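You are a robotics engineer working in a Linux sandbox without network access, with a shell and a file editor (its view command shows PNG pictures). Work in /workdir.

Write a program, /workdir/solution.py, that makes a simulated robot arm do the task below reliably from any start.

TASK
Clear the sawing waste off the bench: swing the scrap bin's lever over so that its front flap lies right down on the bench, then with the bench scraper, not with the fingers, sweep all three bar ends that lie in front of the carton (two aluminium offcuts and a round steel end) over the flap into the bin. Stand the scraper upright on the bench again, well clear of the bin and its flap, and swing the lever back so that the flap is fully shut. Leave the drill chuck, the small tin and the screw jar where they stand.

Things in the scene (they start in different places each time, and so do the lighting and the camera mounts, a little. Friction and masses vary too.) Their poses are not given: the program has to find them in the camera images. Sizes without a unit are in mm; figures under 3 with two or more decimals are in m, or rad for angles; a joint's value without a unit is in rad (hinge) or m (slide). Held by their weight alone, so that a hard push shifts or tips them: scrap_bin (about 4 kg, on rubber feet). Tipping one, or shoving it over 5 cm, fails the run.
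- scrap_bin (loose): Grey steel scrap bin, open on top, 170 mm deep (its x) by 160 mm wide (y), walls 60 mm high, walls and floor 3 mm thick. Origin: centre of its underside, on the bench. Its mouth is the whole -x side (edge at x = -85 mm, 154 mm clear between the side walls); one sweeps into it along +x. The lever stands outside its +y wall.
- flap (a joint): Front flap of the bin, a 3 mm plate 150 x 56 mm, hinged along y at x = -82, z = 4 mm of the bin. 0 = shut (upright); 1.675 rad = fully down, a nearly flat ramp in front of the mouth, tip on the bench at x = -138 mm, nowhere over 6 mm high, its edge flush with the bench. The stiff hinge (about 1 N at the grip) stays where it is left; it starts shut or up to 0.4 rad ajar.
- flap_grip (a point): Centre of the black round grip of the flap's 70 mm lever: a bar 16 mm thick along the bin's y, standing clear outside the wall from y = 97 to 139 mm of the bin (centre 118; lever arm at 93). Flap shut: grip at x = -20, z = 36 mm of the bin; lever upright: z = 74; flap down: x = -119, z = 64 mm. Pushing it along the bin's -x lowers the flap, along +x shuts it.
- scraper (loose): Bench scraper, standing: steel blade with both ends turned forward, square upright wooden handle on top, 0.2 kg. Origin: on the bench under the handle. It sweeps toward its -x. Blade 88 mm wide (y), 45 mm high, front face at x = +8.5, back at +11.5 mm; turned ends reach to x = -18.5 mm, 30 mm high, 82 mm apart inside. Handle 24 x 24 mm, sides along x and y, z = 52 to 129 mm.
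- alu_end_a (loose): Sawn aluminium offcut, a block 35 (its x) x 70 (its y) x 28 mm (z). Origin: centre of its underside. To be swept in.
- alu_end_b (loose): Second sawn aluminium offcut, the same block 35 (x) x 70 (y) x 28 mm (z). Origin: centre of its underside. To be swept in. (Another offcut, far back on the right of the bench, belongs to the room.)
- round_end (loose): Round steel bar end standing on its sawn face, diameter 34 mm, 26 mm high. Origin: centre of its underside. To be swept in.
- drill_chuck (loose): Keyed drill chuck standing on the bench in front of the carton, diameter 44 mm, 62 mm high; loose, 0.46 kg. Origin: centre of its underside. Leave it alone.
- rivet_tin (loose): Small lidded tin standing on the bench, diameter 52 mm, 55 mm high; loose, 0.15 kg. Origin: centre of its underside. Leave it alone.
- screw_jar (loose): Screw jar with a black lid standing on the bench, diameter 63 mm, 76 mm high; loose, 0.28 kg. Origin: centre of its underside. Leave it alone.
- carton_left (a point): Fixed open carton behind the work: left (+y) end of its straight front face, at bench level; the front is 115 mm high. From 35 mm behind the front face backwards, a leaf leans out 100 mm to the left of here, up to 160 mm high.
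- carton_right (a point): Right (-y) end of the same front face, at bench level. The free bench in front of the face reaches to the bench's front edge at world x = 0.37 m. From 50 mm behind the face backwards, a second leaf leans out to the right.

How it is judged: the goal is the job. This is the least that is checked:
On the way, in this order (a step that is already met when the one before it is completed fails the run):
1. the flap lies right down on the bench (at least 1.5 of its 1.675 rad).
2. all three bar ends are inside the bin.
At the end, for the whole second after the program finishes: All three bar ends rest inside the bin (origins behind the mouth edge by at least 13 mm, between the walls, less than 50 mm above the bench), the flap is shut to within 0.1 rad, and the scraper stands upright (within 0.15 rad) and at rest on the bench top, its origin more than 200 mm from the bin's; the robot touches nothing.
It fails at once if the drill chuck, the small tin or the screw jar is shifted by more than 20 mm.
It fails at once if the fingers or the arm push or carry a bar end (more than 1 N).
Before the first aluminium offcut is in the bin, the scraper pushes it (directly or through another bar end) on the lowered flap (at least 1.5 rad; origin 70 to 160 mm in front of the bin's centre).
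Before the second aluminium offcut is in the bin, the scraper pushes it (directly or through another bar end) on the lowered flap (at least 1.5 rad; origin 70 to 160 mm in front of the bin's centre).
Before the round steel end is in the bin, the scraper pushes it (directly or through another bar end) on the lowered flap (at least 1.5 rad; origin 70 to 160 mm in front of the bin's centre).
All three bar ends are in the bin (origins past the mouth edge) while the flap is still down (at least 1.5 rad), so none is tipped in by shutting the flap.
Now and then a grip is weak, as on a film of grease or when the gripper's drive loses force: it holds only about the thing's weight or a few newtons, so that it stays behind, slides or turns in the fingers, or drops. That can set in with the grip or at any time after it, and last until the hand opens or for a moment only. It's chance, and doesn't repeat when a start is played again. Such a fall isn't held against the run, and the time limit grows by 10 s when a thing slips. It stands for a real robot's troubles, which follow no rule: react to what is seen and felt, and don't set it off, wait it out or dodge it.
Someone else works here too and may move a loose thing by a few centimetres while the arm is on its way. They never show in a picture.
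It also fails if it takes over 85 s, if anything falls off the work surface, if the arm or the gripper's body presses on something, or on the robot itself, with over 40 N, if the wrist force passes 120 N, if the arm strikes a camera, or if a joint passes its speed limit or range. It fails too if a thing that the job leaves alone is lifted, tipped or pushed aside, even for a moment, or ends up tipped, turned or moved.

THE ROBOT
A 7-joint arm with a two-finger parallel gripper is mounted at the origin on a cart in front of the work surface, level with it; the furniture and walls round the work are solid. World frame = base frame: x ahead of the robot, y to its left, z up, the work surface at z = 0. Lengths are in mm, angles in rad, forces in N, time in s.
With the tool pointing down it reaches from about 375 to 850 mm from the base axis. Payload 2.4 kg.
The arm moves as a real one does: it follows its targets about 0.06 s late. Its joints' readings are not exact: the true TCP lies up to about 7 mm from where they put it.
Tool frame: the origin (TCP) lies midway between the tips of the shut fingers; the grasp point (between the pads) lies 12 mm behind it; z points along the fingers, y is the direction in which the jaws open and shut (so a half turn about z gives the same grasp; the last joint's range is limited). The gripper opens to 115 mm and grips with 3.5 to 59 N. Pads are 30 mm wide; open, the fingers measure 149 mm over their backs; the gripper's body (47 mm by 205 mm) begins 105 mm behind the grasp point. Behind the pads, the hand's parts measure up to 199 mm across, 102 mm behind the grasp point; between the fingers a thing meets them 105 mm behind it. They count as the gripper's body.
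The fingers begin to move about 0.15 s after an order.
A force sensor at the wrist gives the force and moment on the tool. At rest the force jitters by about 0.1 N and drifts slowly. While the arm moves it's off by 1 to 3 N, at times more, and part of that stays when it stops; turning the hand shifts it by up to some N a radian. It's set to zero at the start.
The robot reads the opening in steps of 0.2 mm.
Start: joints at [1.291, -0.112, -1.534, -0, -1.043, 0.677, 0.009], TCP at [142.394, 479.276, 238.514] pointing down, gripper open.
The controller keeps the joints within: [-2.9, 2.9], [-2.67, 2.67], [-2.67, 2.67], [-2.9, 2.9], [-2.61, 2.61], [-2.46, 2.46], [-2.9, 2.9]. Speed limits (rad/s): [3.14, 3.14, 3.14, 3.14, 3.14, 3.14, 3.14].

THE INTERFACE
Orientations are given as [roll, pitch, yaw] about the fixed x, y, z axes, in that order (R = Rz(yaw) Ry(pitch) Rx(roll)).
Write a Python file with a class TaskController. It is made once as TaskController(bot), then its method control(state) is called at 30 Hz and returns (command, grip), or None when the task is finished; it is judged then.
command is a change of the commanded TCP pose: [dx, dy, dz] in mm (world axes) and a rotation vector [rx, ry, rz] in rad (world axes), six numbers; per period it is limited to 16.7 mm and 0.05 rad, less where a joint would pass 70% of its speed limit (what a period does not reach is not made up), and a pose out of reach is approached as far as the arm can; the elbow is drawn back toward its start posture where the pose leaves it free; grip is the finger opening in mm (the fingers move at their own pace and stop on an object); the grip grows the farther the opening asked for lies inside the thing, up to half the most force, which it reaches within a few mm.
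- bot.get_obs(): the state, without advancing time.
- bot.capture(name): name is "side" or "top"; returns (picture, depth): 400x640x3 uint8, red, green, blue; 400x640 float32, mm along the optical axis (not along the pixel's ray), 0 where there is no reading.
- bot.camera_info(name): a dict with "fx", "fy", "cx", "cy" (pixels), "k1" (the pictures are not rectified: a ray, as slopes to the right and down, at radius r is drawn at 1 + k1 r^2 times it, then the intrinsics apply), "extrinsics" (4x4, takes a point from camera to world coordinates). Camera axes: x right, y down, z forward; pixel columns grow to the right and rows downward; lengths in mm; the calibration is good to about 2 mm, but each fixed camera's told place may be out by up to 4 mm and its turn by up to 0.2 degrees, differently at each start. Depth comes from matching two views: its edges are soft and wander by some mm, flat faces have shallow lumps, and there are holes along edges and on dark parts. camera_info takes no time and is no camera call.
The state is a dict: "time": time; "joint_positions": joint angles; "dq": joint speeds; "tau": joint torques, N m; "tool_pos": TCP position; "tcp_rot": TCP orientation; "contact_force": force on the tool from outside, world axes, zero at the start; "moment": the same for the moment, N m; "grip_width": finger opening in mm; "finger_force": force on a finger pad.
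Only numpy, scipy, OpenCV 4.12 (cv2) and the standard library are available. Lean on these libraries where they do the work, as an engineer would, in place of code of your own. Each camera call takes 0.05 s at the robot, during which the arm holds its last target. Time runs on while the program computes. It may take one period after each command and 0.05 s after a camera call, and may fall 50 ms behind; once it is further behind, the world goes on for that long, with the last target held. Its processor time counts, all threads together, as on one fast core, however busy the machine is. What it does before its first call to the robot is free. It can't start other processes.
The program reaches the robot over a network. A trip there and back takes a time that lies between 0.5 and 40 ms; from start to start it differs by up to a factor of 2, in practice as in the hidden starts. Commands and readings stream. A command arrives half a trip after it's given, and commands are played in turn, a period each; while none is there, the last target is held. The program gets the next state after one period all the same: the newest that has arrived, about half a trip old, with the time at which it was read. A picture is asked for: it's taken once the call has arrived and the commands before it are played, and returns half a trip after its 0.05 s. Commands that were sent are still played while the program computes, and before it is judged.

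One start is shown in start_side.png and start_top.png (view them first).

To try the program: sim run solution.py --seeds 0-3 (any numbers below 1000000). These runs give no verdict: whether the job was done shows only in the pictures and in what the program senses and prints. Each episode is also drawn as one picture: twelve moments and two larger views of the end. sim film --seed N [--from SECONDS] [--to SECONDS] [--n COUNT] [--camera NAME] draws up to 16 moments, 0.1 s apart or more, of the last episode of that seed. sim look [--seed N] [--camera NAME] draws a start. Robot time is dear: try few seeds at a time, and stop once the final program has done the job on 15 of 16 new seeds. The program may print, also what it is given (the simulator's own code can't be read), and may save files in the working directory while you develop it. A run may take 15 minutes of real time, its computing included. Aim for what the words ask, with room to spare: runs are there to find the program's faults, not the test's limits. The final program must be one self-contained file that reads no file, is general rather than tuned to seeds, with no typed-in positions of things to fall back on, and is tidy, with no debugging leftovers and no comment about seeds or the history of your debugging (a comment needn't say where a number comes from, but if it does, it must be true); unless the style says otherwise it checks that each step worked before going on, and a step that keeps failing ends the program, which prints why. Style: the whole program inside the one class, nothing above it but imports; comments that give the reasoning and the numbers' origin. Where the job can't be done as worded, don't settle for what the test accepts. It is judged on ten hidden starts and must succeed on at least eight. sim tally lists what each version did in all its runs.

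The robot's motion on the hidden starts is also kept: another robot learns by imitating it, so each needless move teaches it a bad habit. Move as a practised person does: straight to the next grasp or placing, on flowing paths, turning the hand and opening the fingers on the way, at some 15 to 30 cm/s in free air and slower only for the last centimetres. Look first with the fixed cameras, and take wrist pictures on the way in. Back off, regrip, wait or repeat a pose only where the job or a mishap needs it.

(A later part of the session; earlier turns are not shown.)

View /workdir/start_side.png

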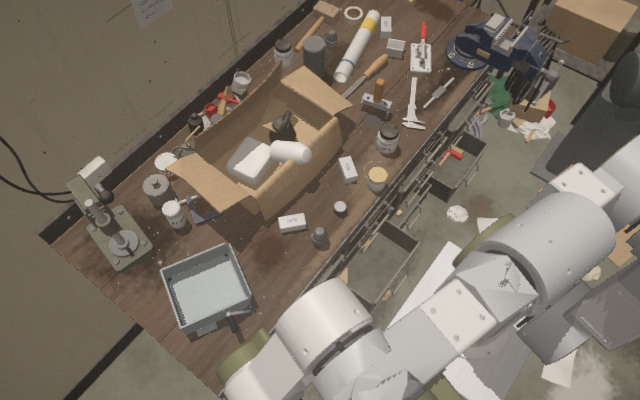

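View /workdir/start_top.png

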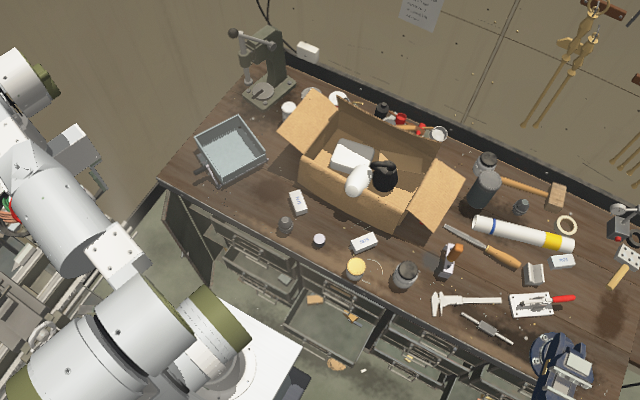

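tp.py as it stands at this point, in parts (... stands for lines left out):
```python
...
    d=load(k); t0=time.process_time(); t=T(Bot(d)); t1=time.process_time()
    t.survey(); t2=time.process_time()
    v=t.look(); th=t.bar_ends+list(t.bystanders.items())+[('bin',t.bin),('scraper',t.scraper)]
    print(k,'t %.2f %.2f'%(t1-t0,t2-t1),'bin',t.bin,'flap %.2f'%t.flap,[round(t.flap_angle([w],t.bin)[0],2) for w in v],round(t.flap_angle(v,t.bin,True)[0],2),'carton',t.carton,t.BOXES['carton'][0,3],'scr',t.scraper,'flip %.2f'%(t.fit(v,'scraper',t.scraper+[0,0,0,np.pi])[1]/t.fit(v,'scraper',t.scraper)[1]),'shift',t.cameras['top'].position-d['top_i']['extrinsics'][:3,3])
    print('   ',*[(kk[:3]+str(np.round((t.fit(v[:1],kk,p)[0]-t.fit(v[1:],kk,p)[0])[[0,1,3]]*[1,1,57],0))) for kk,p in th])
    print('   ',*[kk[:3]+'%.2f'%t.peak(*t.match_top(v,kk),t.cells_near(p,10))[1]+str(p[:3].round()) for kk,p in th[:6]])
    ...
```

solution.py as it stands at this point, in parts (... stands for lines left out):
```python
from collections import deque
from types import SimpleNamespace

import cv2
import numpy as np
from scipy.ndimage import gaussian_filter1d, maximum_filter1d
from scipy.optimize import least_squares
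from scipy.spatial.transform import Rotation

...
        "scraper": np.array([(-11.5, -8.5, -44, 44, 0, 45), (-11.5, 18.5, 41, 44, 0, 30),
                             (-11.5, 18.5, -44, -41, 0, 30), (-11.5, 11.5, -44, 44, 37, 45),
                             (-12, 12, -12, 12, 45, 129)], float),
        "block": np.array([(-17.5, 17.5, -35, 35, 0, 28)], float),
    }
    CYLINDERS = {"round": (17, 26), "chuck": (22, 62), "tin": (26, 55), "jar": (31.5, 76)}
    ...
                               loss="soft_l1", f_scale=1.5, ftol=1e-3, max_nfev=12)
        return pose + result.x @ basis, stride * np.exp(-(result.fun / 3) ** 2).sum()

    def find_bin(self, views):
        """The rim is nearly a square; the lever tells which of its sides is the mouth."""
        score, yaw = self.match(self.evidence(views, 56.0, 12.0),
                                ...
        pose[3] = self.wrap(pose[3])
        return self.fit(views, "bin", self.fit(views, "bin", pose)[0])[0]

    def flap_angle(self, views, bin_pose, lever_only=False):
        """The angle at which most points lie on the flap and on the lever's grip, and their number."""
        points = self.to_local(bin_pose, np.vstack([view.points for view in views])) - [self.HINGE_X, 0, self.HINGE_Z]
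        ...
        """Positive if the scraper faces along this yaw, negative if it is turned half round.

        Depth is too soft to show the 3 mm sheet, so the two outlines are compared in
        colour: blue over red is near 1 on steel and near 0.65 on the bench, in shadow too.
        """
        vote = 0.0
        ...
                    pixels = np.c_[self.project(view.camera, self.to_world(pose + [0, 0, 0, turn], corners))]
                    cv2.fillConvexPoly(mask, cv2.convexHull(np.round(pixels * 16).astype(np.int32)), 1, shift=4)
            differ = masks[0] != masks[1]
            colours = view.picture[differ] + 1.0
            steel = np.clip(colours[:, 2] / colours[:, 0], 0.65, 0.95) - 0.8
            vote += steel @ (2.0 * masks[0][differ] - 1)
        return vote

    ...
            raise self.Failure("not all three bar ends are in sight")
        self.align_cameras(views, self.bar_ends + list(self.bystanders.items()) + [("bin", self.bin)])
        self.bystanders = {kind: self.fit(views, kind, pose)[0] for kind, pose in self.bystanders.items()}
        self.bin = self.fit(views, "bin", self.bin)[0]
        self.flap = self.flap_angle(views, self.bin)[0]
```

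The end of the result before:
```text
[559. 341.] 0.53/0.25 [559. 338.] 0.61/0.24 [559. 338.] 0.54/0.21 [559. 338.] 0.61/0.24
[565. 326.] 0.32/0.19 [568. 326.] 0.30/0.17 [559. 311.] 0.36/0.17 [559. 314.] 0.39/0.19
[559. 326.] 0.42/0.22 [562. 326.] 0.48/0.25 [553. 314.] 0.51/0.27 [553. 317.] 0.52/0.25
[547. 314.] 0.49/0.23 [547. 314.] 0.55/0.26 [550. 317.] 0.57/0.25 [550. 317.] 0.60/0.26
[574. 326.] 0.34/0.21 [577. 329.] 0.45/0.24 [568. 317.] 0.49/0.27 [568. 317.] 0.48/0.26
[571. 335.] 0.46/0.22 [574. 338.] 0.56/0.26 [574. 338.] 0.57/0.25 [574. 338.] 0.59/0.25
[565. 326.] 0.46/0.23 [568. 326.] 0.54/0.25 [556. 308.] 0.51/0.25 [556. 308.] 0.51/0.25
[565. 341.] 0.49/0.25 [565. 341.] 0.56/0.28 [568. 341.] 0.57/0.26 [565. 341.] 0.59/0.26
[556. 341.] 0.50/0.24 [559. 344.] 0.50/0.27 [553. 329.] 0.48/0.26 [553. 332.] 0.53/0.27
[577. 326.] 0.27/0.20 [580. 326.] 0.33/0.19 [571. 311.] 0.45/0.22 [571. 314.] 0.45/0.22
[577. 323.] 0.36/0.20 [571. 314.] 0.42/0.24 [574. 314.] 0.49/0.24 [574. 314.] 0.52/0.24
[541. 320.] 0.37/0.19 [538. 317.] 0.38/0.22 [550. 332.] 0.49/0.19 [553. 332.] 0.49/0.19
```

```bash
cd /workdir; python3 - <<'E'
s=open('parts/2_see.py').read()
a=s.index('    def find_bin'); b=s.index('    def flap_angle')
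s=s[:a]+'''    def match_bin(self, views, walls, yaws, allowed):
        """Upright walls put their points on one outline, whatever the height."""
        points = np.vstack([view.points for view in views])
        points = points[(points[:, 2] > 25) & (points[:, 2] < 68)]
        occupied = np.zeros(self.cells.shape[:2], np.float32)
        occupied[tuple(np.round((points[:, :2] - self.cells[0, 0]) / self.CELL).astype(int).T)] = 2
        score, yaw = self.match(occupied, lambda p: walls(p) - 3.5, 132, yaws)
        return self.peak(score, yaw, allowed)

    def find_bin(self, views):
        """The bin's outline is nearly a square; the lever tells which side is the mouth."""
        pose, quality = self.match_bin(views, lambda p: abs(self.box_distance([(-83, 83, -81, 81)], p)),
                                       np.arange(18) * np.pi / 36, True)
        if quality < 0.25:
            raise self.Failure("the scrap bin is not in sight")
        turns = [pose + [0, 0, 0, k * np.pi / 2] for k in (-2, -1, 0, 1)]
        pose = max(turns, key=lambda p: self.flap_angle(views, p, lever_only=True)[1])
        return self.refind_bin(views, pose)[0]

    def refind_bin(self, views, near):
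        pose, quality = self.match_bin(views, lambda p: self.box_distance(self.BOXES["bin"], p) + 1.5,
                                       near[3] + np.arange(-3, 4) * 0.07, self.cells_near(near, 60))
        return self.fit(views, "bin", pose)[0], quality

'''+s[b:]
s=s.replace('''colour: blue over red is near 1 on steel and near 0.65 on the bench, in shadow too.''','''colour: blue over red is about 1.45 times higher on steel than on the brown bench,
        in shadow too.''')
s=s.replace('''            colours = view.picture[differ] + 1.0
            steel = np.clip(colours[:, 2] / colours[:, 0], 0.65, 0.95) - 0.8
''','''            bench = view.picture[::4, ::4][abs(view.height[::4, ::4]) < 4] + 1.0
            colours = view.picture[differ] + 1.0
            blueness = colours[:, 2] / colours[:, 0] / np.median(bench[:, 2] / bench[:, 0])
            steel = np.clip(blueness, 1.0, 1.45) - 1.22
''')
s=s.replace('''        self.bin = self.fit(views, "bin", self.bin)[0]
''','''        self.bar_ends = [(kind, self.fit(views, kind, pose)[0]) for kind, pose in self.bar_ends]
        self.bin = self.fit(views, "bin", self.bin)[0]
''')
s+='''    def update_bin(self, views):
        """Follow the bin if it has been moved; small changes are only the noise of a partial view."""
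        pose, quality = self.refind_bin(views, self.bin)
        change = pose - self.bin
        if quality > 0.25 and np.hypot(*change[:2]) + 100 * abs(change[3]) > 9:
            self.bin = pose

    def update_things(self, views):
        """Follow the bystanders and the bar ends; a thing that is hidden keeps its last place."""
        for kind, old in self.bystanders.items():
            pose, quality = self.peak(*self.match_top(views, kind), self.cells_near(old, 55))
            if quality > 0.55 and np.hypot(*(pose - old)[:2]) > 8:
                self.bystanders[kind] = self.fit(views, kind, pose)[0]
        found = self.find_bar_ends(views)
        cost = [[np.hypot(*(pose - old)[:2]) + 1e4 * (kind != old_kind) for old_kind, old in self.bar_ends]
                for kind, pose in found]
        for i, j in zip(*linear_sum_assignment(np.reshape(cost, (-1, 3)))):
            self.bar_ends[j] = found[i]

    def held_scraper_error(self, views):
        """How far the scraper is from where the hand should hold it: (ahead, left, up, roll), or None if not seen."""
        expected = self.scraper_at(np.r_[self.bot.get_obs()["tool_pos"], self.pose[3]])
        points = self.to_local(expected, np.vstack([view.points for view in views]))
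        points = points[(abs(points[:, :2]).max(1) < 70) & (points[:, 2] < self.hold[2] - 6)]
        points = points[self.box_distance(self.BOXES["scraper"], points) < 12]
        if len(points) < 50:
            return None
        grasp = np.array([0, 0, self.hold[2] + 12])

        def misses(error):
            c, s = np.cos(error[3] / 40), np.sin(error[3] / 40)
            local = (points - error[:3] - grasp) @ np.array([[1, 0, 0], [0, c, -s], [0, s, c]]) + grasp
            return self.box_distance(self.BOXES["scraper"], local)

        result = least_squares(misses, np.zeros(4), loss="soft_l1", f_scale=1.5, ftol=1e-3, max_nfev=12)
        return result.x / [1, 1, 1, 40]

'''
open('parts/2_see.py','w').write(s)
s=open('parts/0_head.py').read()
s=s.replace('from collections import deque\n','').replace('import least_squares','import least_squares, linear_sum_assignment').replace(', maximum_filter1d','')
s+='''    START = (142.394, 479.276, 238.514)     # the commanded TCP at the start, from the task
    FREE_SPEED, SWEEP_SPEED, CREEP_SPEED = 280.0, 150.0, 25.0
    ACCELERATION = 700.0
    # Path length per unit of each hand coordinate: 220 mm/rad keeps a turn at free
    # speed under the 0.05 rad that one period allows.
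    METRIC = np.array([1, 1, 1, 220, 220])

    # The fingertips hold the handle 72 mm above the blade's edge: low, for a short lever,
    # yet above the bin's 60 mm walls. The blade sweeps 11 mm above the bench, which clears
    # the flap's 6 mm and meets the 26 mm bar ends low down, and hops 15 mm above them.
    GRASP_HEIGHT, SWEEP_HEIGHT, HOP_HEIGHT = 72.0, 11.0, 43.0
    OVER_HANDLE = 155.0                     # fingertip height that clears the 129 mm handle
    # Points round the held scraper in plan, with the back of the rear finger.
    OUTLINE = np.array([(18.5, 44), (3, 44), (-11.5, 44), (-11.5, 24), (-20, 0),
                        (-11.5, -24), (-11.5, -44), (3, -44), (18.5, -44)])

'''
open('parts/0_head.py','w').write(s)
E
cat > parts/1_init.py <<'E'
    def __init__(self, bot):
        self.bot = bot
        self.cells = np.dstack(np.meshgrid(self.GRID_X, self.GRID_Y, indexing="ij"))
        self.cameras = {name: self.make_camera(name) for name in self.CAMERAS}
        self.state = bot.get_obs()
        jaws = Rotation.from_euler("xyz", self.state["tcp_rot"]).apply([0, 1, 0])
        self.pose = np.r_[self.START, np.arctan2(jaws[1], jaws[0]) % (2 * np.pi), 0]
        self.opening = 115.0
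        self.hold = None                    # while the scraper is held: the TCP in its frame
        self.force = np.zeros(3)
        self.force_bias = np.zeros(3)
        self.job = self.run()

    def control(self, state):
        self.state = state
        # The sensor's offset wanders by newtons as the arm moves and turns, but slowly,
        # while a touch comes fast: so only the force above its running mean counts.
        self.force = np.asarray(state["contact_force"]) - self.force_bias
        self.force_bias += 0.06 * self.force
        before = self.pose.copy()
        try:
            next(self.job)
        except StopIteration:
            return None
        except self.Failure as failure:
            print(f"Stopped at {state['time']:.1f} s: {failure}")
            return None
        turn = self.orientation(self.pose) * self.orientation(before).inv()
        return np.r_[self.pose[:3] - before[:3], turn.as_rotvec()], self.opening

E
cat > parts/3_move.py <<'E'
    # ------------------------------------------------------------------ moving

    @staticmethod
    def orientation(pose):
        pointing_down = Rotation.from_matrix([[0, 1, 0], [1, 0, 0], [0, 0, -1]])
        return Rotation.from_euler("ZY", pose[3:5]) * pointing_down

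    def hand_at(self, scraper):
        """The hand's pose that puts the held scraper at a pose."""
        return np.r_[self.to_world(scraper, self.hold), scraper[3], 0]

    def scraper_at(self, hand):
        return np.r_[self.to_world(hand, -self.hold), hand[3]]

    def follow(self, poses, speeds=FREE_SPEED, limits=12.0, rounding=3.0):
        """Move through hand poses in one flowing motion; False if a touch stopped it.

        Each pose has the speed and the force limit of the stretch that leads to it.
        """
        poses = np.vstack([self.pose, poses]) * self.METRIC
        marks = np.r_[0, np.cumsum(np.linalg.norm(np.diff(poses, axis=0), axis=1) + 1e-9)]
        along = np.linspace(0, marks[-1], int(marks[-1]) + 4)
        stretch = np.clip(np.searchsorted(marks, along) - 1, 0, len(marks) - 2)
        speeds, limits = (np.broadcast_to(values, len(marks) - 1)[stretch] for values in (speeds, limits))
        # Round the corners; mirroring the ends keeps them in place.
        pad = int(4 * rounding) + 1
        path = np.pad(self.resample(along, marks, poses), ((pad, pad), (0, 0)), "reflect", reflect_type="odd")
        path = gaussian_filter1d(path, rounding, axis=0)[pad:-pad]
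        steps = np.diff(path, axis=0)
        lengths = np.linalg.norm(steps, axis=1) + 1e-9
        bend = np.linalg.norm(np.diff(steps / lengths[:, None], axis=0), axis=1) / lengths[1:]
        # The fastest profile that keeps to the speeds and the acceleration, from rest to rest.
        squared = np.r_[0, np.minimum(speeds[1:-1] ** 2, 1.3 * self.ACCELERATION / (bend + 1e-9)), 0]
        gain = 2 * self.ACCELERATION * np.r_[0, np.cumsum(lengths)]
        squared = np.minimum(gain + np.minimum.accumulate(squared - gain),
                             np.minimum.accumulate((squared + gain)[::-1])[::-1] - gain)
        speed = np.sqrt(np.maximum(squared, 0))
        times = np.r_[0, np.cumsum(2 * lengths / (speed[1:] + speed[:-1] + 1e-9))]
        index = np.interp(np.arange(0, times[-1] + 2 * self.DT, self.DT), times, np.arange(len(path)))
        index = np.r_[gaussian_filter1d(index, 1.0, mode="nearest")[:-1], len(path) - 1]
        for pose, limit in zip(self.resample(index, np.arange(len(path)), path), limits[index.astype(int)]):
            if np.linalg.norm(self.force) > limit:
                yield from self.halt()
                return False
            self.pose = pose / self.METRIC
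            yield
        return True

    @staticmethod
    def resample(at, marks, rows):
        return np.stack([np.interp(at, marks, column) for column in np.transpose(rows)], -1)

    def halt(self):
        """The target runs ahead of the arm: draw it back to where the touch was felt."""
        felt = np.array(self.state["tool_pos"])
        for _ in range(3):
            self.pose[:3] += np.clip(felt - self.pose[:3], -9, 9)
            yield
            if np.allclose(felt, self.pose[:3]):
                return

    def set_fingers(self, opening):
        """Open or close, and wait until the fingers, which start 0.15 s late, have stopped."""
        self.opening = opening
        widths = []
        while len(widths) < 45 and (len(widths) < 9 or abs(widths[-1] - widths[-3]) > 0.3):
            yield
            widths.append(self.state["grip_width"])

    # ------------------------------------------------------------------ planning

    def place_outline(self, outline, xy, heading):
        """An outline's points in the world, for arrays of places and headings."""
        ahead = self.unit(heading)[..., None, :]
        return xy[..., None, :] + outline[:, :1] * ahead + outline[:, 1:] * ahead[..., ::-1] * [-1, 1]

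    def obstacles(self):
        return list(self.bystanders.items()) + [("carton", self.carton), ("guides", self.bin)]

    def half_depth(self, kind, pose, heading):
        """Half a bar end's size along a heading."""
        if kind == "round":
            return self.CYLINDERS[kind][0]
        return 17.5 * abs(np.cos(heading - pose[3])) + 35 * abs(np.sin(heading - pose[3]))

    def in_bin(self, kind, pose):
        """Wholly behind the flap's hinge, so that the flap can shut."""
        x, y = self.to_local(self.bin, pose[:2])
        return x - self.half_depth(kind, pose, self.bin[3]) > self.HINGE_X + 3 and x < 85 and abs(y) < 80

    def plan_sweep(self, index):
        """Scraper poses (x, y, heading) from behind a bar end to its place in the bin."""
        kind, target = self.bar_ends[index]
        others = [end for i, end in enumerate(self.bar_ends) if i != index]
        # The first goes in deepest, and they take alternate sides, so that two lengthwise
        # blocks and the round end (174 mm) do not line up in the 160 mm of floor.
        stored = sum(self.in_bin(*end) for end in others)
        lane, depth = ((18, -2), (-18, -30), (18, -54))[stored]
        x, y = self.to_local(self.bin, target[:2])
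        if x > -150:
            lane = np.clip(y, -22, 22)
            start = self.to_world(self.bin, np.array([x - self.half_depth(kind, target, self.bin[3]) - 27, lane]))
            path = np.r_[start, self.bin[3]][None]
        else:
            path = self.plan_curve(kind, target, [end for end in others if not self.in_bin(*end)], lane)
        end = np.r_[self.to_world(self.bin, np.array([depth, lane])), self.bin[3]]
        return np.vstack([path, np.linspace(path[-1], end, 12)[1:]])

    def plan_curve(self, kind, target, others, lane):
        """Steer a bar end to the flap like a cart: always pushed along the blade's heading, in gentle turns.

        The unknowns are the heading at nine places on the way, the way's length, and how far
        behind the bar end the blade comes down.
        """
        knots, count = 9, 33
        spread = self.resample(np.linspace(0, knots - 1, count), np.arange(knots), np.eye(knots))
        goal = self.to_world(self.bin, np.array([-100.0, lane]))
        # How far the bar end's centre rides ahead of the scraper's origin, the circle that it
        # needs there however it turns, and the roomy distance from which to start.
        lead, radius, run_up = (20, 43, 64) if kind == "block" else (9, 17, 40)
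        pocket = np.array([(-8.5, y) for y in range(-40, 41, 10)] + [(x, y) for x in (5, 18.5) for y in (-41, 41)])
        margins = {"carton": (12, 0.5), "guides": (10, 0.3), "block": (12, 0.4), "round": (12, 0.4)}

        def unroll(unknowns):
            heading, length, back = unknowns[:, :knots] @ spread.T, unknowns[:, -2] * 100, unknowns[:, -1] * 100
            steps = self.unit((heading[:, 1:] + heading[:, :-1]) / 2) * length[:, None, None] / (count - 1)
            centre = target[:2] + np.cumsum(np.pad(steps, ((0, 0), (1, 0), (0, 0))), axis=1)
            first = self.unit(heading[:, :1])
            start = target[:2] - first * np.stack([back, (back + lead) / 2], 1)[..., None]
            origin = np.concatenate([start, centre - lead * self.unit(heading)], 1)
            return centre, origin, heading[:, np.r_[0, 0, :count]]

        def costs(unknowns):
            centre, origin, heading = unroll(unknowns)
            outline = self.place_outline(self.OUTLINE, origin, heading)
            spacing = abs(unknowns[:, -2:-1]) * 100 / (knots - 1) + 1
            start_gap = self.distance(kind, target, self.place_outline(pocket, origin[:, 0], heading[:, 0]))
            terms = [np.diff(unknowns[:, :knots]) * 45 / np.sqrt(spacing),
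                     (centre[:, -1] - goal) * 1.5,
                     (heading[:, -1:] - self.bin[3]) * 30,
                     unknowns[:, -2:-1] * 0.5,
                     (unknowns[:, -1:] * 100 - run_up) * 0.06,
                     np.maximum(9 - start_gap, 0) * 1.5,
                     # A block settles in the blade best if it is met square on.
                     np.sin(2 * (heading[:, :1] - target[3])) * 3.0 * (kind == "block"),
                     np.maximum(self.BENCH_EDGE + 34 - centre[..., 0], 0) * 0.3,
                     np.maximum(385 - np.hypot(origin[..., 0], origin[..., 1]), 0)]
            for other, pose in self.obstacles() + others:
                margin, weight = margins.get(other, (22, 0.5))
                gaps = np.c_[self.distance(other, pose, outline).min(-1), self.distance(other, pose, centre) - radius]
                short = np.maximum(margin - gaps, 0)
                terms.append(weight * short * (0.3 + short / margin))
            return np.concatenate(terms, 1)

        def jacobian(unknowns):
            values = costs(np.vstack([unknowns, unknowns + 1e-4 * np.eye(len(unknowns))]))
            return (values[1:] - values[0]).T / 1e-4

        # Start from the best of a fan of curves, so as to pass each thing on its open side.
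        guesses = []
        for curve in self.fan(target[:2], goal, knots):
            tangent = np.gradient(curve, axis=0)
            heading = self.bin[3] + self.wrap(np.arctan2(tangent[:, 1], tangent[:, 0]) - self.bin[3])
            guesses.append(np.r_[heading, np.linalg.norm(np.diff(curve, axis=0), axis=1).sum() / 100, run_up / 100])
        guesses = np.array(guesses)
        guess = guesses[np.argmin((costs(guesses) ** 2).sum(1))]
        best = least_squares(lambda u: costs(u[None])[0], guess, jacobian, ftol=2e-3, max_nfev=30).x
        _, origin, heading = unroll(best[None])
        return np.c_[origin[0], heading[0]]

    @staticmethod
    def fan(start, goal, count):
        """Cubic curves from start to goal that bow to either side by various amounts."""
        t = np.linspace(0, 1, count)[:, None]
        side = (goal - start)[::-1] * [-1, 1] / (np.linalg.norm(goal - start) + 1e-9)
        bows = np.linspace(-0.45, 0.45, 9) * min(np.linalg.norm(goal - start), 400)
        return np.array([start + t * (goal - start) + 3 * t * (1 - t) * (a * (1 - t) + b * t) * side
                         for a in bows for b in bows])

    def plan_carry(self, start, goal):
        """Scraper poses from start to goal, short and low: a thing that is carried low cannot fall far."""
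        count = 30
        curves = self.fan(start[:2], goal[:2], count)
        heading = np.linspace(start[3], goal[3], count)
        outline = self.place_outline(self.OUTLINE, curves, heading)
        need = np.full(curves.shape[:2], self.HOP_HEIGHT)
        for kind, pose in self.obstacles():
            margin = 12 if kind in self.BYSTANDERS else 7
            over = self.distance(kind, pose, outline).min(-1) < margin
            over[:, [0, 1, -2, -1]] = False
            need = np.maximum(need, over * (self.height_of(kind) + 15))
        lengths = np.linalg.norm(np.diff(curves, axis=1), axis=2)
        # Stay over the bench and within the arm's reach.
        astray = np.maximum(self.BENCH_EDGE + 30 - curves[..., 0], 0).max(1)
        best = np.argmin(lengths.sum(1) + 2 * need.max(1) + 2 * need.mean(1) + 10 * astray)
        along = np.r_[0, np.cumsum(lengths[best])]
        apart = np.maximum(abs(along[:, None] - along) - 15, 0)
        height = (need[best] - 0.6 * apart).max(1)
        return np.c_[curves[best], height, heading]

    def parking_place(self):
        """The nearest roomy spot that is well clear of the bin: 280 mm from its centre, 140 mm from the flap."""
        room = np.min([self.distance(kind, pose, self.cells) for kind, pose in self.obstacles() + self.bar_ends], axis=0)
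        here = self.scraper_at(self.pose)
        score = 6 * np.minimum(room, 72) - np.linalg.norm(self.cells - here[:2], axis=2)
        allowed = self.sweep_area & ~self.cells_near(self.bin, 280) & (self.cells[..., 0] > self.BENCH_EDGE + 60)
        return self.peak(score, np.full(score.shape, self.carton[3] + np.pi / 2), allowed)[0]

E
cat > parts/4_job.py <<'E'
    # ------------------------------------------------------------------ the lever

    def lever_pose(self, angle, ahead=0.0, above=0.0):
        """The hand astride the lever's grip, shifted along the jaws and back along the fingers.

        It leans part of the way with the lever: upright pads would push the shut lever nearly
        along its length. The pads stay 12 mm outside the lever's arm.
        """
        elevation = self.LEVER_SHUT + angle
        tilt = 0.4 * (np.pi / 2 - elevation)
        grip = np.array([self.HINGE_X + self.LEVER * np.cos(elevation), 124,
                         self.HINGE_Z + self.LEVER * np.sin(elevation)])
        up, across = np.array([np.sin(tilt), 0, np.cos(tilt)]), np.array([np.cos(tilt), 0, -np.sin(tilt)])
        return np.r_[self.to_world(self.bin, grip + (above - 15) * up + ahead * across), self.bin[3], tilt]

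    def swing_lever(self, goal, via=()):
        """Fork the grip loosely and lead it round to its stop. Returns the way out, to be joined to the next move."""
        self.opening = 40.0
        yield from self.travel([*via, self.lever_pose(self.flap, above=55)])
        self.update_bin(self.look("top"))
        entry = [self.lever_pose(self.flap, above=above) for above in (40, 12, 0)]
        if not (yield from self.follow(entry, [150, 150, 70], 7.0)):
            return [self.lever_pose(self.flap, above=55)]
        # 22 mm leaves the 16 mm grip free to turn and to slide along the pads.
        self.opening = 22.0
        sense = np.sign(self.flap - goal) or (1 if goal == 0 else -1)
        angles = np.linspace(self.flap, goal, 30)
        # The stop is sought by feel, up to 11 mm beyond where it should be.
        arc = [self.lever_pose(angle, 3 * sense) for angle in angles[1:]] + [self.lever_pose(goal, 14 * sense)]
        near = np.r_[abs(angles[1:] - goal) < 0.1, True]
        yield from self.follow(arc, np.where(near, self.CREEP_SPEED, 170), np.where(near, 4.0, 12.0), rounding=2)
        self.flap, self.opening = goal, 36.0
        shift = self.pose - self.lever_pose(goal)
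        return [self.lever_pose(goal, -5 * sense, above) + shift for above in (6, 55)]

    def travel(self, poses, rounding=12.0):
        """A move through free air. Its first centimetres may still be leaving a touch."""
        if not (yield from self.follow(poses, limits=25.0, rounding=rounding)):
            raise self.Failure("the hand ran into something in what should be free air")

    # ------------------------------------------------------------------ the scraper

    def over_scraper(self):
        return np.r_[self.scraper[:2], self.OVER_HANDLE, self.scraper[3], 0]

    def refind_scraper(self, views, facing):
        pose = self.find_scraper(views, self.cells_near(self.scraper, 90), facing)
        if pose is None:
            pose = self.find_scraper(self.look(), self.bench_area)
        if pose is None:
            raise self.Failure("the scraper is not standing on the bench")
        pose[3] = self.bin[3] + self.wrap(pose[3] - self.bin[3])
        self.scraper = pose

    def holding(self):
        return abs(self.state["grip_width"] - 24) < 4

    def grasp_scraper(self, views):
        """From above the handle. The jaws close along the sweep, so the pads bear the push flat on."""
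        for _ in range(4):
            self.refind_scraper(views, self.scraper[3])
            over = self.over_scraper()
            down = [over - [0, 0, self.OVER_HANDLE - z, 0, 0] for z in (142, self.GRASP_HEIGHT + 12, self.GRASP_HEIGHT)]
            if (yield from self.follow(down, [200, 200, 90], 6.0, rounding=5)):
                yield from self.set_fingers(10.0)
                if self.holding():
                    self.hold = np.array([0, 0, self.GRASP_HEIGHT])
                    return
                yield from self.set_fingers(60.0)
            yield from self.travel([np.r_[self.pose[:2], self.OVER_HANDLE, self.pose[3:]]])
            views = self.look()
        raise self.Failure("the scraper's handle could not be gripped")

    def carry(self, goal):
        """Carry the scraper to hover at a place, backing out of the bin first if it is in there."""
        start = self.scraper_at(self.pose)
        poses = []
        x, y = self.to_local(self.bin, start[:2])
        if x > -125 and abs(y) < 80:
            poses.append(np.r_[self.to_world(self.bin, np.array([x - 12, y])), start[2] + 5, start[3]])
            start = np.r_[self.to_world(self.bin, np.array([min(-125, x - 40), y])), self.HOP_HEIGHT, start[3]]
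        poses += list(self.plan_carry(start, goal)) + [np.r_[goal[:2], self.HOP_HEIGHT, goal[3]]]
        return (yield from self.follow([self.hand_at(pose) for pose in poses], limits=10.0, rounding=8))

    def grip_is_sound(self, views):
        """Check the scraper's seat in the hand. A small shift is the arm's and cameras' error, and is taken over."""
        error = self.held_scraper_error(views) if self.holding() else None
        if error is None or abs(error[:2]).max() > 12 or abs(error[2]) > 7 or abs(error[3]) > 0.12:
            return False
        self.hold = self.hold - 0.7 * (error[:3] + [0, error[3] * self.hold[2] / 2, 0])
        return True

    def put_down(self, place):
        """Lower the scraper until the bench is felt, and let go. Returns the way out."""
        poses = [self.hand_at(np.r_[place[:2], z, place[3]]) for z in (30, 5, -5)]
        yield from self.follow(poses, [150, 150, self.CREEP_SPEED], [8.0, 8.0, 3.5])
        self.scraper, self.hold = np.r_[place[:2], 0, place[3]], None
        self.opening = 50.0
        for _ in range(9):
            yield
        return [np.r_[self.pose[:2], self.OVER_HANDLE, self.pose[3:]]]

    def regrip(self):
        way_out = yield from self.put_down(self.scraper_at(self.pose))
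        self.opening = 60.0
        yield from self.travel(way_out)
        yield from self.grasp_scraper(self.look())

    # ------------------------------------------------------------------ sweeping

    def next_bar_end(self):
        """The one nearest the bin that is still outside, so that each has a clear way; None if all are in."""
        outside = [i for i, end in enumerate(self.bar_ends) if not self.in_bin(*end)]
        return min(outside, key=lambda i: np.hypot(*(self.bar_ends[i][1] - self.bin)[:2]), default=None)

    def sweep(self, index, path):
        """Come down behind a bar end and push it into the bin."""
        kind, target = self.bar_ends[index]
        poses = np.insert(path, 2, self.SWEEP_HEIGHT, axis=1)
        poses = np.vstack([poses[0] + [0, 0, self.HOP_HEIGHT - self.SWEEP_HEIGHT - 5, 0], poses])
        # Slower where the bar end is met and where it may meet the others in the bin.
        meeting = np.linalg.norm(poses[:, :2] - target[:2], axis=1) < 25
        inside = self.to_local(self.bin, poses[:, :2])[:, 0] > -85
        speeds = np.where(meeting | inside, 90.0, self.SWEEP_SPEED)
        yield from self.follow([self.hand_at(pose) for pose in poses], speeds, 8.0)
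        # Until the next look says better, it lies against the blade.
        blade = self.scraper_at(self.pose)
        self.bar_ends[index] = kind, np.r_[self.to_world(blade, np.array([9.0, 0])), 0, blade[3]]

    def clear_bench(self):
        """Sweep until a look finds all three in the bin, then stand the scraper down. Returns the way out."""
        for _ in range(10):
            index = self.next_bar_end()
            path = None if index is None else self.plan_sweep(index)
            goal = self.parking_place() if index is None else np.insert(path[0], 2, 0)
            yield from self.carry(goal)
            # Look from where the blade will come down: someone may have moved things meanwhile.
            before = self.layout(index)
            views = self.look()
            self.update_bin(views)
            self.update_things(views)
            if not self.grip_is_sound(views):
                yield from self.regrip()
                continue
            if self.next_bar_end() != index:
                continue
            if np.abs(self.layout(index) - before).max() > 5:
                if index is None:
                    continue
                path = self.plan_sweep(index)
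            if index is None:
                return (yield from self.put_down(goal))
            if np.hypot(*(path[0, :2] - self.scraper_at(self.pose)[:2])) > 12:
                yield from self.carry(np.insert(path[0], 2, 0))
            yield from self.sweep(index, path)
        raise self.Failure("the bar ends could not all be swept into the bin")

    def layout(self, index):
        """The places that a sweep's plan rests on."""
        ends = [] if index is None else [self.bar_ends[index][1]]
        return np.array([self.bin, *self.bystanders.values(), *ends])[:, :2]

    # ------------------------------------------------------------------ the job

    def run(self):
        self.survey()
        way_out = []
        for _ in range(3):
            way_out = yield from self.swing_lever(self.FLAP_DOWN, way_out)
            yield from self.travel_to_scraper(way_out)
            views = self.look()
            self.update_bin(views)
            self.flap = self.flap_angle(views, self.bin)[0]
            if self.flap > 1.55:
                break
            way_out = [np.r_[self.lever_pose(self.flap)[:2], self.OVER_HANDLE, self.bin[3], 0]]
        else:
            raise self.Failure("the flap does not go down")
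        self.update_things(views)
        yield from self.grasp_scraper(views)
        way_out = yield from self.clear_bench()
        way_out.append(way_out[-1] + 0.4 * (self.lever_pose(self.flap) - way_out[-1]) * [1, 1, 0, 1, 1])
        for _ in range(3):
            yield from self.travel((yield from self.swing_lever(0.0, way_out)), rounding=3)
            self.flap, way_out = self.flap_angle(self.look("top"), self.bin)[0], []
            if self.flap < 0.09:
                return
        raise self.Failure("the flap does not shut")

    def travel_to_scraper(self, way_out):
        over = self.over_scraper()
        rise = way_out[-1] + 0.15 * (over - way_out[-1])
        rise[2] = self.OVER_HANDLE
        self.opening = 60.0
        yield from self.travel([*way_out, rise, over], rounding=10)
E
python3 - <<'E'
s=open('/workdir/parts/0_head.py').read()
s=s.replace('''        "block": np''','''        # What the scraper must pass between: the walls, the lowered flap's sides and lever.
        "guides": np.array([(-138, 85, 77, 140, 0, 72), (-110, 85, -90, -77, 0, 60)], float),
        "block": np''')
open('/workdir/parts/0_head.py','w').write(s)
E
cat parts/*.py > solution.py
cat > t4.py <<'E'
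from tp import *
import sys
ims=[]
for k in range(12):
  d=load(k); t=T(Bot(d,2)); t.survey(); v=t.look(); t.hold=np.array([0,0,72.])
  print(k,t.bin,'%.2f %.2f'%(t.refind_bin(v,t.bin)[1],t.refind_bin(v[1:],t.bin)[1]),t.refind_bin(v[1:],t.bin)[0]-t.bin,t.scraper,'%.1f'%t.front_vote(v,t.scraper))
  im=np.full((330,960,3),255,np.uint8); f=lambda p:np.int32(np.c_[460-p[...,1].ravel(),670-p[...,0].ravel()]*1.05)
  for kk,p in t.obstacles()+t.bar_ends+[('bin',t.bin)]:
    for c in t.cells[t.distance(kk,p,t.cells)<0]: cv2.circle(im,tuple(f(c)[0].tolist()),2,(120,120,120),-1)
  cv2.line(im,(0,315),(999,315),(0,0,0)); cur=t.scraper
  for j,col in enumerate(((255,0,0),(0,160,0),(0,0,255))):
    i=t.next_bar_end(); t0=time.process_time(); P=t.plan_sweep(i); t1=time.process_time(); C=t.plan_carry(cur,np.insert(P[0],2,0)); t2=time.process_time()
    O=t.place_outline(t.OUTLINE,P[:,:2],P[:,2]); kap=abs(np.diff(P[:,2]))/np.linalg.norm(np.diff(P[:,:2],axis=0),axis=1)
    print('    t %.2f %.2f'%(t1-t0,t2-t1),*['%s %.0f'%(kk,t.distance(kk,p,O).min()) for kk,p in t.obstacles()+t.bar_ends],'R %.0f'%(1/kap.max()),'carry z',C[:,2].max(),'mis %.0f'%np.degrees(t.wrap(2*(P[0,2]-t.bar_ends[i][1][3]))/2))
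    cv2.polylines(im,[f(O[0])],False,col,2); cv2.polylines(im,[f(O[:,0]),f(O[:,-1])],False,col,1)
    if j==0: cv2.polylines(im,[f(C)],False,(0,200,200),1)
    t.bar_ends[i]=(t.bar_ends[i][0],t.bin.copy()); cur=np.r_[t.to_world(t.bin,np.array([-125,0.])),43,t.bin[3]]
  ims.append(im)
cv2.imwrite('a.png',np.vstack([np.hstack(ims[i:i+2]) for i in range(0,12,2)]))
E
export OMP_NUM_THREADS=1 OPENBLAS_NUM_THREADS=1; python3 t4.py
```

View /workdir/a.png

```text
0 [559.04 339.36   0.     1.11] 0.73 0.56 [ 0.54 -2.98  0.    0.  ] [ 562.24 -406.6     0.      2.62] 44.3
    t 0.03 0.01 jar 276 tin 129 chuck 20 carton 67 guides 15 block -17 block 129 round 17 R 392 carry z 91.0 mis 32
    t 0.03 0.00 jar 190 tin 57 chuck 21 carton 26 guides 15 block -6 block 43 round -15 R 109 carry z 43.0 mis -57
    t 0.03 0.01 jar 34 tin 14 chuck 20 carton 14 guides 14 block 18 block -15 round 27 R 147 carry z 77.0 mis 48
1 [563.91 319.77   0.     0.79] 0.78 0.50 [ 2.08 -2.09  0.    0.  ] [ 458.78 -296.94    0.      1.89] 31.8
    t 0.03 0.00 jar 374 tin 151 chuck 18 carton 2 guides 15 block 181 block -16 round 45 R 64 carry z 70.0 mis 44
    t 0.03 0.00 jar 260 tin 33 chuck 15 carton 7 guides 9 block 60 block -6 round -16 R 68 carry z 77.0 mis 69
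    t 0.03 0.00 jar 139 tin 12 chuck 15 carton 6 guides 15 block -15 block 18 round 27 R 65 carry z 77.0 mis 16
2 [552.6  320.13   0.     0.82] 0.75 0.44 [ 2.61 -3.41  0.   -0.02] [ 439.87 -313.47    0.      0.76] 30.0
    t 0.02 0.01 jar 349 tin 120 chuck 19 carton 83 guides 15 block 135 block -17 round 23 R 152 carry z 43.0 mis -29
    t 0.02 0.00 jar 258 tin 80 chuck 21 carton 11 guides 15 block 44 block -6 round -14 R 122 carry z 43.0 mis -36
    t 0.03 0.00 jar 93 tin 16 chuck 21 carton 12 guides 15 block -16 block 18 round 27 R 147 carry z 43.0 mis -51
3 [545.29 318.23   0.     1.  ] 0.72 0.52 [ 0.66 -2.78  0.    0.  ] [ 561.75 -404.1     0.      2.05] 30.3
    t 0.02 0.00 jar 262 tin 131 chuck 24 carton 7 guides 15 block 122 block -17 round 36 R 60 carry z 91.0 mis -17
    t 0.02 0.00 jar 145 tin 36 chuck 20 carton 11 guides 13 block 12 block -6 round -16 R 96 carry z 43.0 mis 53
    t 0.02 0.00 jar 32 tin 17 chuck 19 carton 10 guides 15 block -13 block 18 round 27 R 83 carry z 70.0 mis -44
4 [572.43 325.64   0.     0.82] 0.76 0.54 [ 2.27 -3.75  0.    0.  ] [ 559.85 -393.57    0.      0.95] 20.0
    t 0.02 0.01 jar 250 tin 143 chuck 15 carton 8 guides 15 block -16 block 109 round 32 R 72 carry z 91.0 mis -69
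    t 0.02 0.00 jar 143 tin 43 chuck 16 carton 8 guides 13 block -6 block 12 round -16 R 88 carry z 77.0 mis 74
    t 0.03 0.00 jar 17 tin 9 chuck 16 carton 8 guides 15 block 18 block -16 round 27 R 70 carry z 77.0 mis 43
5 [568.1  334.93   0.     0.88] 0.77 0.48 [ 1.49 -1.89  0.    0.01] [ 566.68 -413.41    0.      0.57] 24.4
    t 0.03 0.01 jar 241 tin 119 chuck 12 carton 6 guides 15 block 118 block -17 round 17 R 90 carry z 91.0 mis 38
    t 0.02 0.01 jar 150 tin 31 chuck 14 carton 6 guides 14 block 28 block -6 round -15 R 106 carry z 77.0 mis 85
    t 0.02 0.01 jar 22 tin 15 chuck 14 carton 6 guides 15 block -14 block 18 round 27 R 82 carry z 77.0 mis 14
6 [560.06 321.07   0.     0.92] 0.74 0.48 [-1.05 -1.05  0.   -0.  ] [ 565.46 -397.24    0.      1.35] 23.8
    t 0.02 0.01 jar 242 tin 125 chuck 25 carton 70 guides 15 block -17 block 94 round 12 R 300 carry z 91.0 mis -4
    t 0.02 0.00 jar 160 tin 47 chuck 21 carton 34 guides 15 block -6 block 11 round -16 R 154 carry z 43.0 mis -75
    t 0.02 0.00 jar 20 tin 15 chuck 21 carton 70 guides 15 block 18 block -16 round 27 R 300 carry z 70.0 mis -56
7 [558.64 340.82   0.     0.87] 0.76 0.55 [ 0.73 -2.7   0.    0.01] [ 560.09 -402.73    0.      1.69] 22.2
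    t 0.02 0.00 jar 244 tin 115 chuck 22 carton 80 guides 15 block 111 block -16 round 36 R 169 carry z 91.0 mis -54
    t 0.02 0.00 jar 143 tin 21 chuck 21 carton 20 guides 15 block 30 block -6 round -12 R 172 carry z 43.0 mis -60
    t 0.02 0.00 jar 23 tin 17 chuck 28 carton 80 guides 15 block -17 block 18 round 27 R 246 carry z 43.0 mis -85
8 [553.15 340.05   0.     1.06] 0.78 0.56 [ 0.45 -0.74  0.    0.  ] [ 434.05 -327.26    0.      1.44] 32.7
    t 0.02 0.00 jar 344 tin 110 chuck 15 carton 8 guides 15 block -16 block 129 round 26 R 100 carry z 43.0 mis 23
    t 0.03 0.00 jar 260 tin 24 chuck 16 carton 8 guides 14 block -6 block 27 round -15 R 144 carry z 77.0 mis 54
    t 0.02 0.00 jar 157 tin 16 chuck 16 carton 7 guides 15 block 18 block -14 round 27 R 107 carry z 77.0 mis -4
9 [573.58 320.64   0.     1.06] 0.77 0.57 [ 1.05 -1.8   0.   -0.01] [ 563.08 -392.89    0.      0.74] 26.4
    t 0.02 0.00 jar 263 tin 123 chuck 20 carton 55 guides 14 block 104 block -15 round 44 R 309 carry z 91.0 mis 37
    t 0.02 0.00 jar 203 tin 50 chuck 21 carton 9 guides 15 block 74 block -6 round -13 R 91 carry z 43.0 mis -28
    t 0.03 0.00 jar 24 tin 12 chuck 20 carton 55 guides 15 block -16 block 18 round 27 R 341 carry z 70.0 mis -45
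10 [572.98 316.5    0.     0.84] 0.79 0.48 [ 3.02 -2.86  0.    0.01] [ 427.84 -313.25    0.      2.01] 36.1
    t 0.02 0.00 jar 345 tin 128 chuck 9 carton 8 guides 15 block -15 block 94 round 11 R 75 carry z 70.0 mis 83
    t 0.03 0.00 jar 285 tin 37 chuck 14 carton 6 guides 13 block -6 block 41 round -15 R 87 carry z 43.0 mis 41
    t 0.04 0.00 jar 108 tin 9 chuck 14 carton 6 guides 15 block 18 block -17 round 27 R 72 carry z 77.0 mis -74
11 [543.94 326.22   0.     0.8 ] 0.78 0.52 [ 2.1  -2.91  0.    0.  ] [ 561.61 -402.83    0.      0.8 ] 23.6
    t 0.03 0.01 jar 256 tin 117 chuck 22 carton -0 guides 15 block 143 block -14 round 24 R 66 carry z 91.0 mis 82
    t 0.03 0.00 jar 158 tin 22 chuck 16 carton 8 guides 9 block 46 block -6 round -16 R 66 carry z 77.0 mis 63
    t 0.03 0.00 jar 24 tin 20 chuck 16 carton 7 guides 15 block -13 block 18 round 27 R 65 carry z 77.0 mis -2
```

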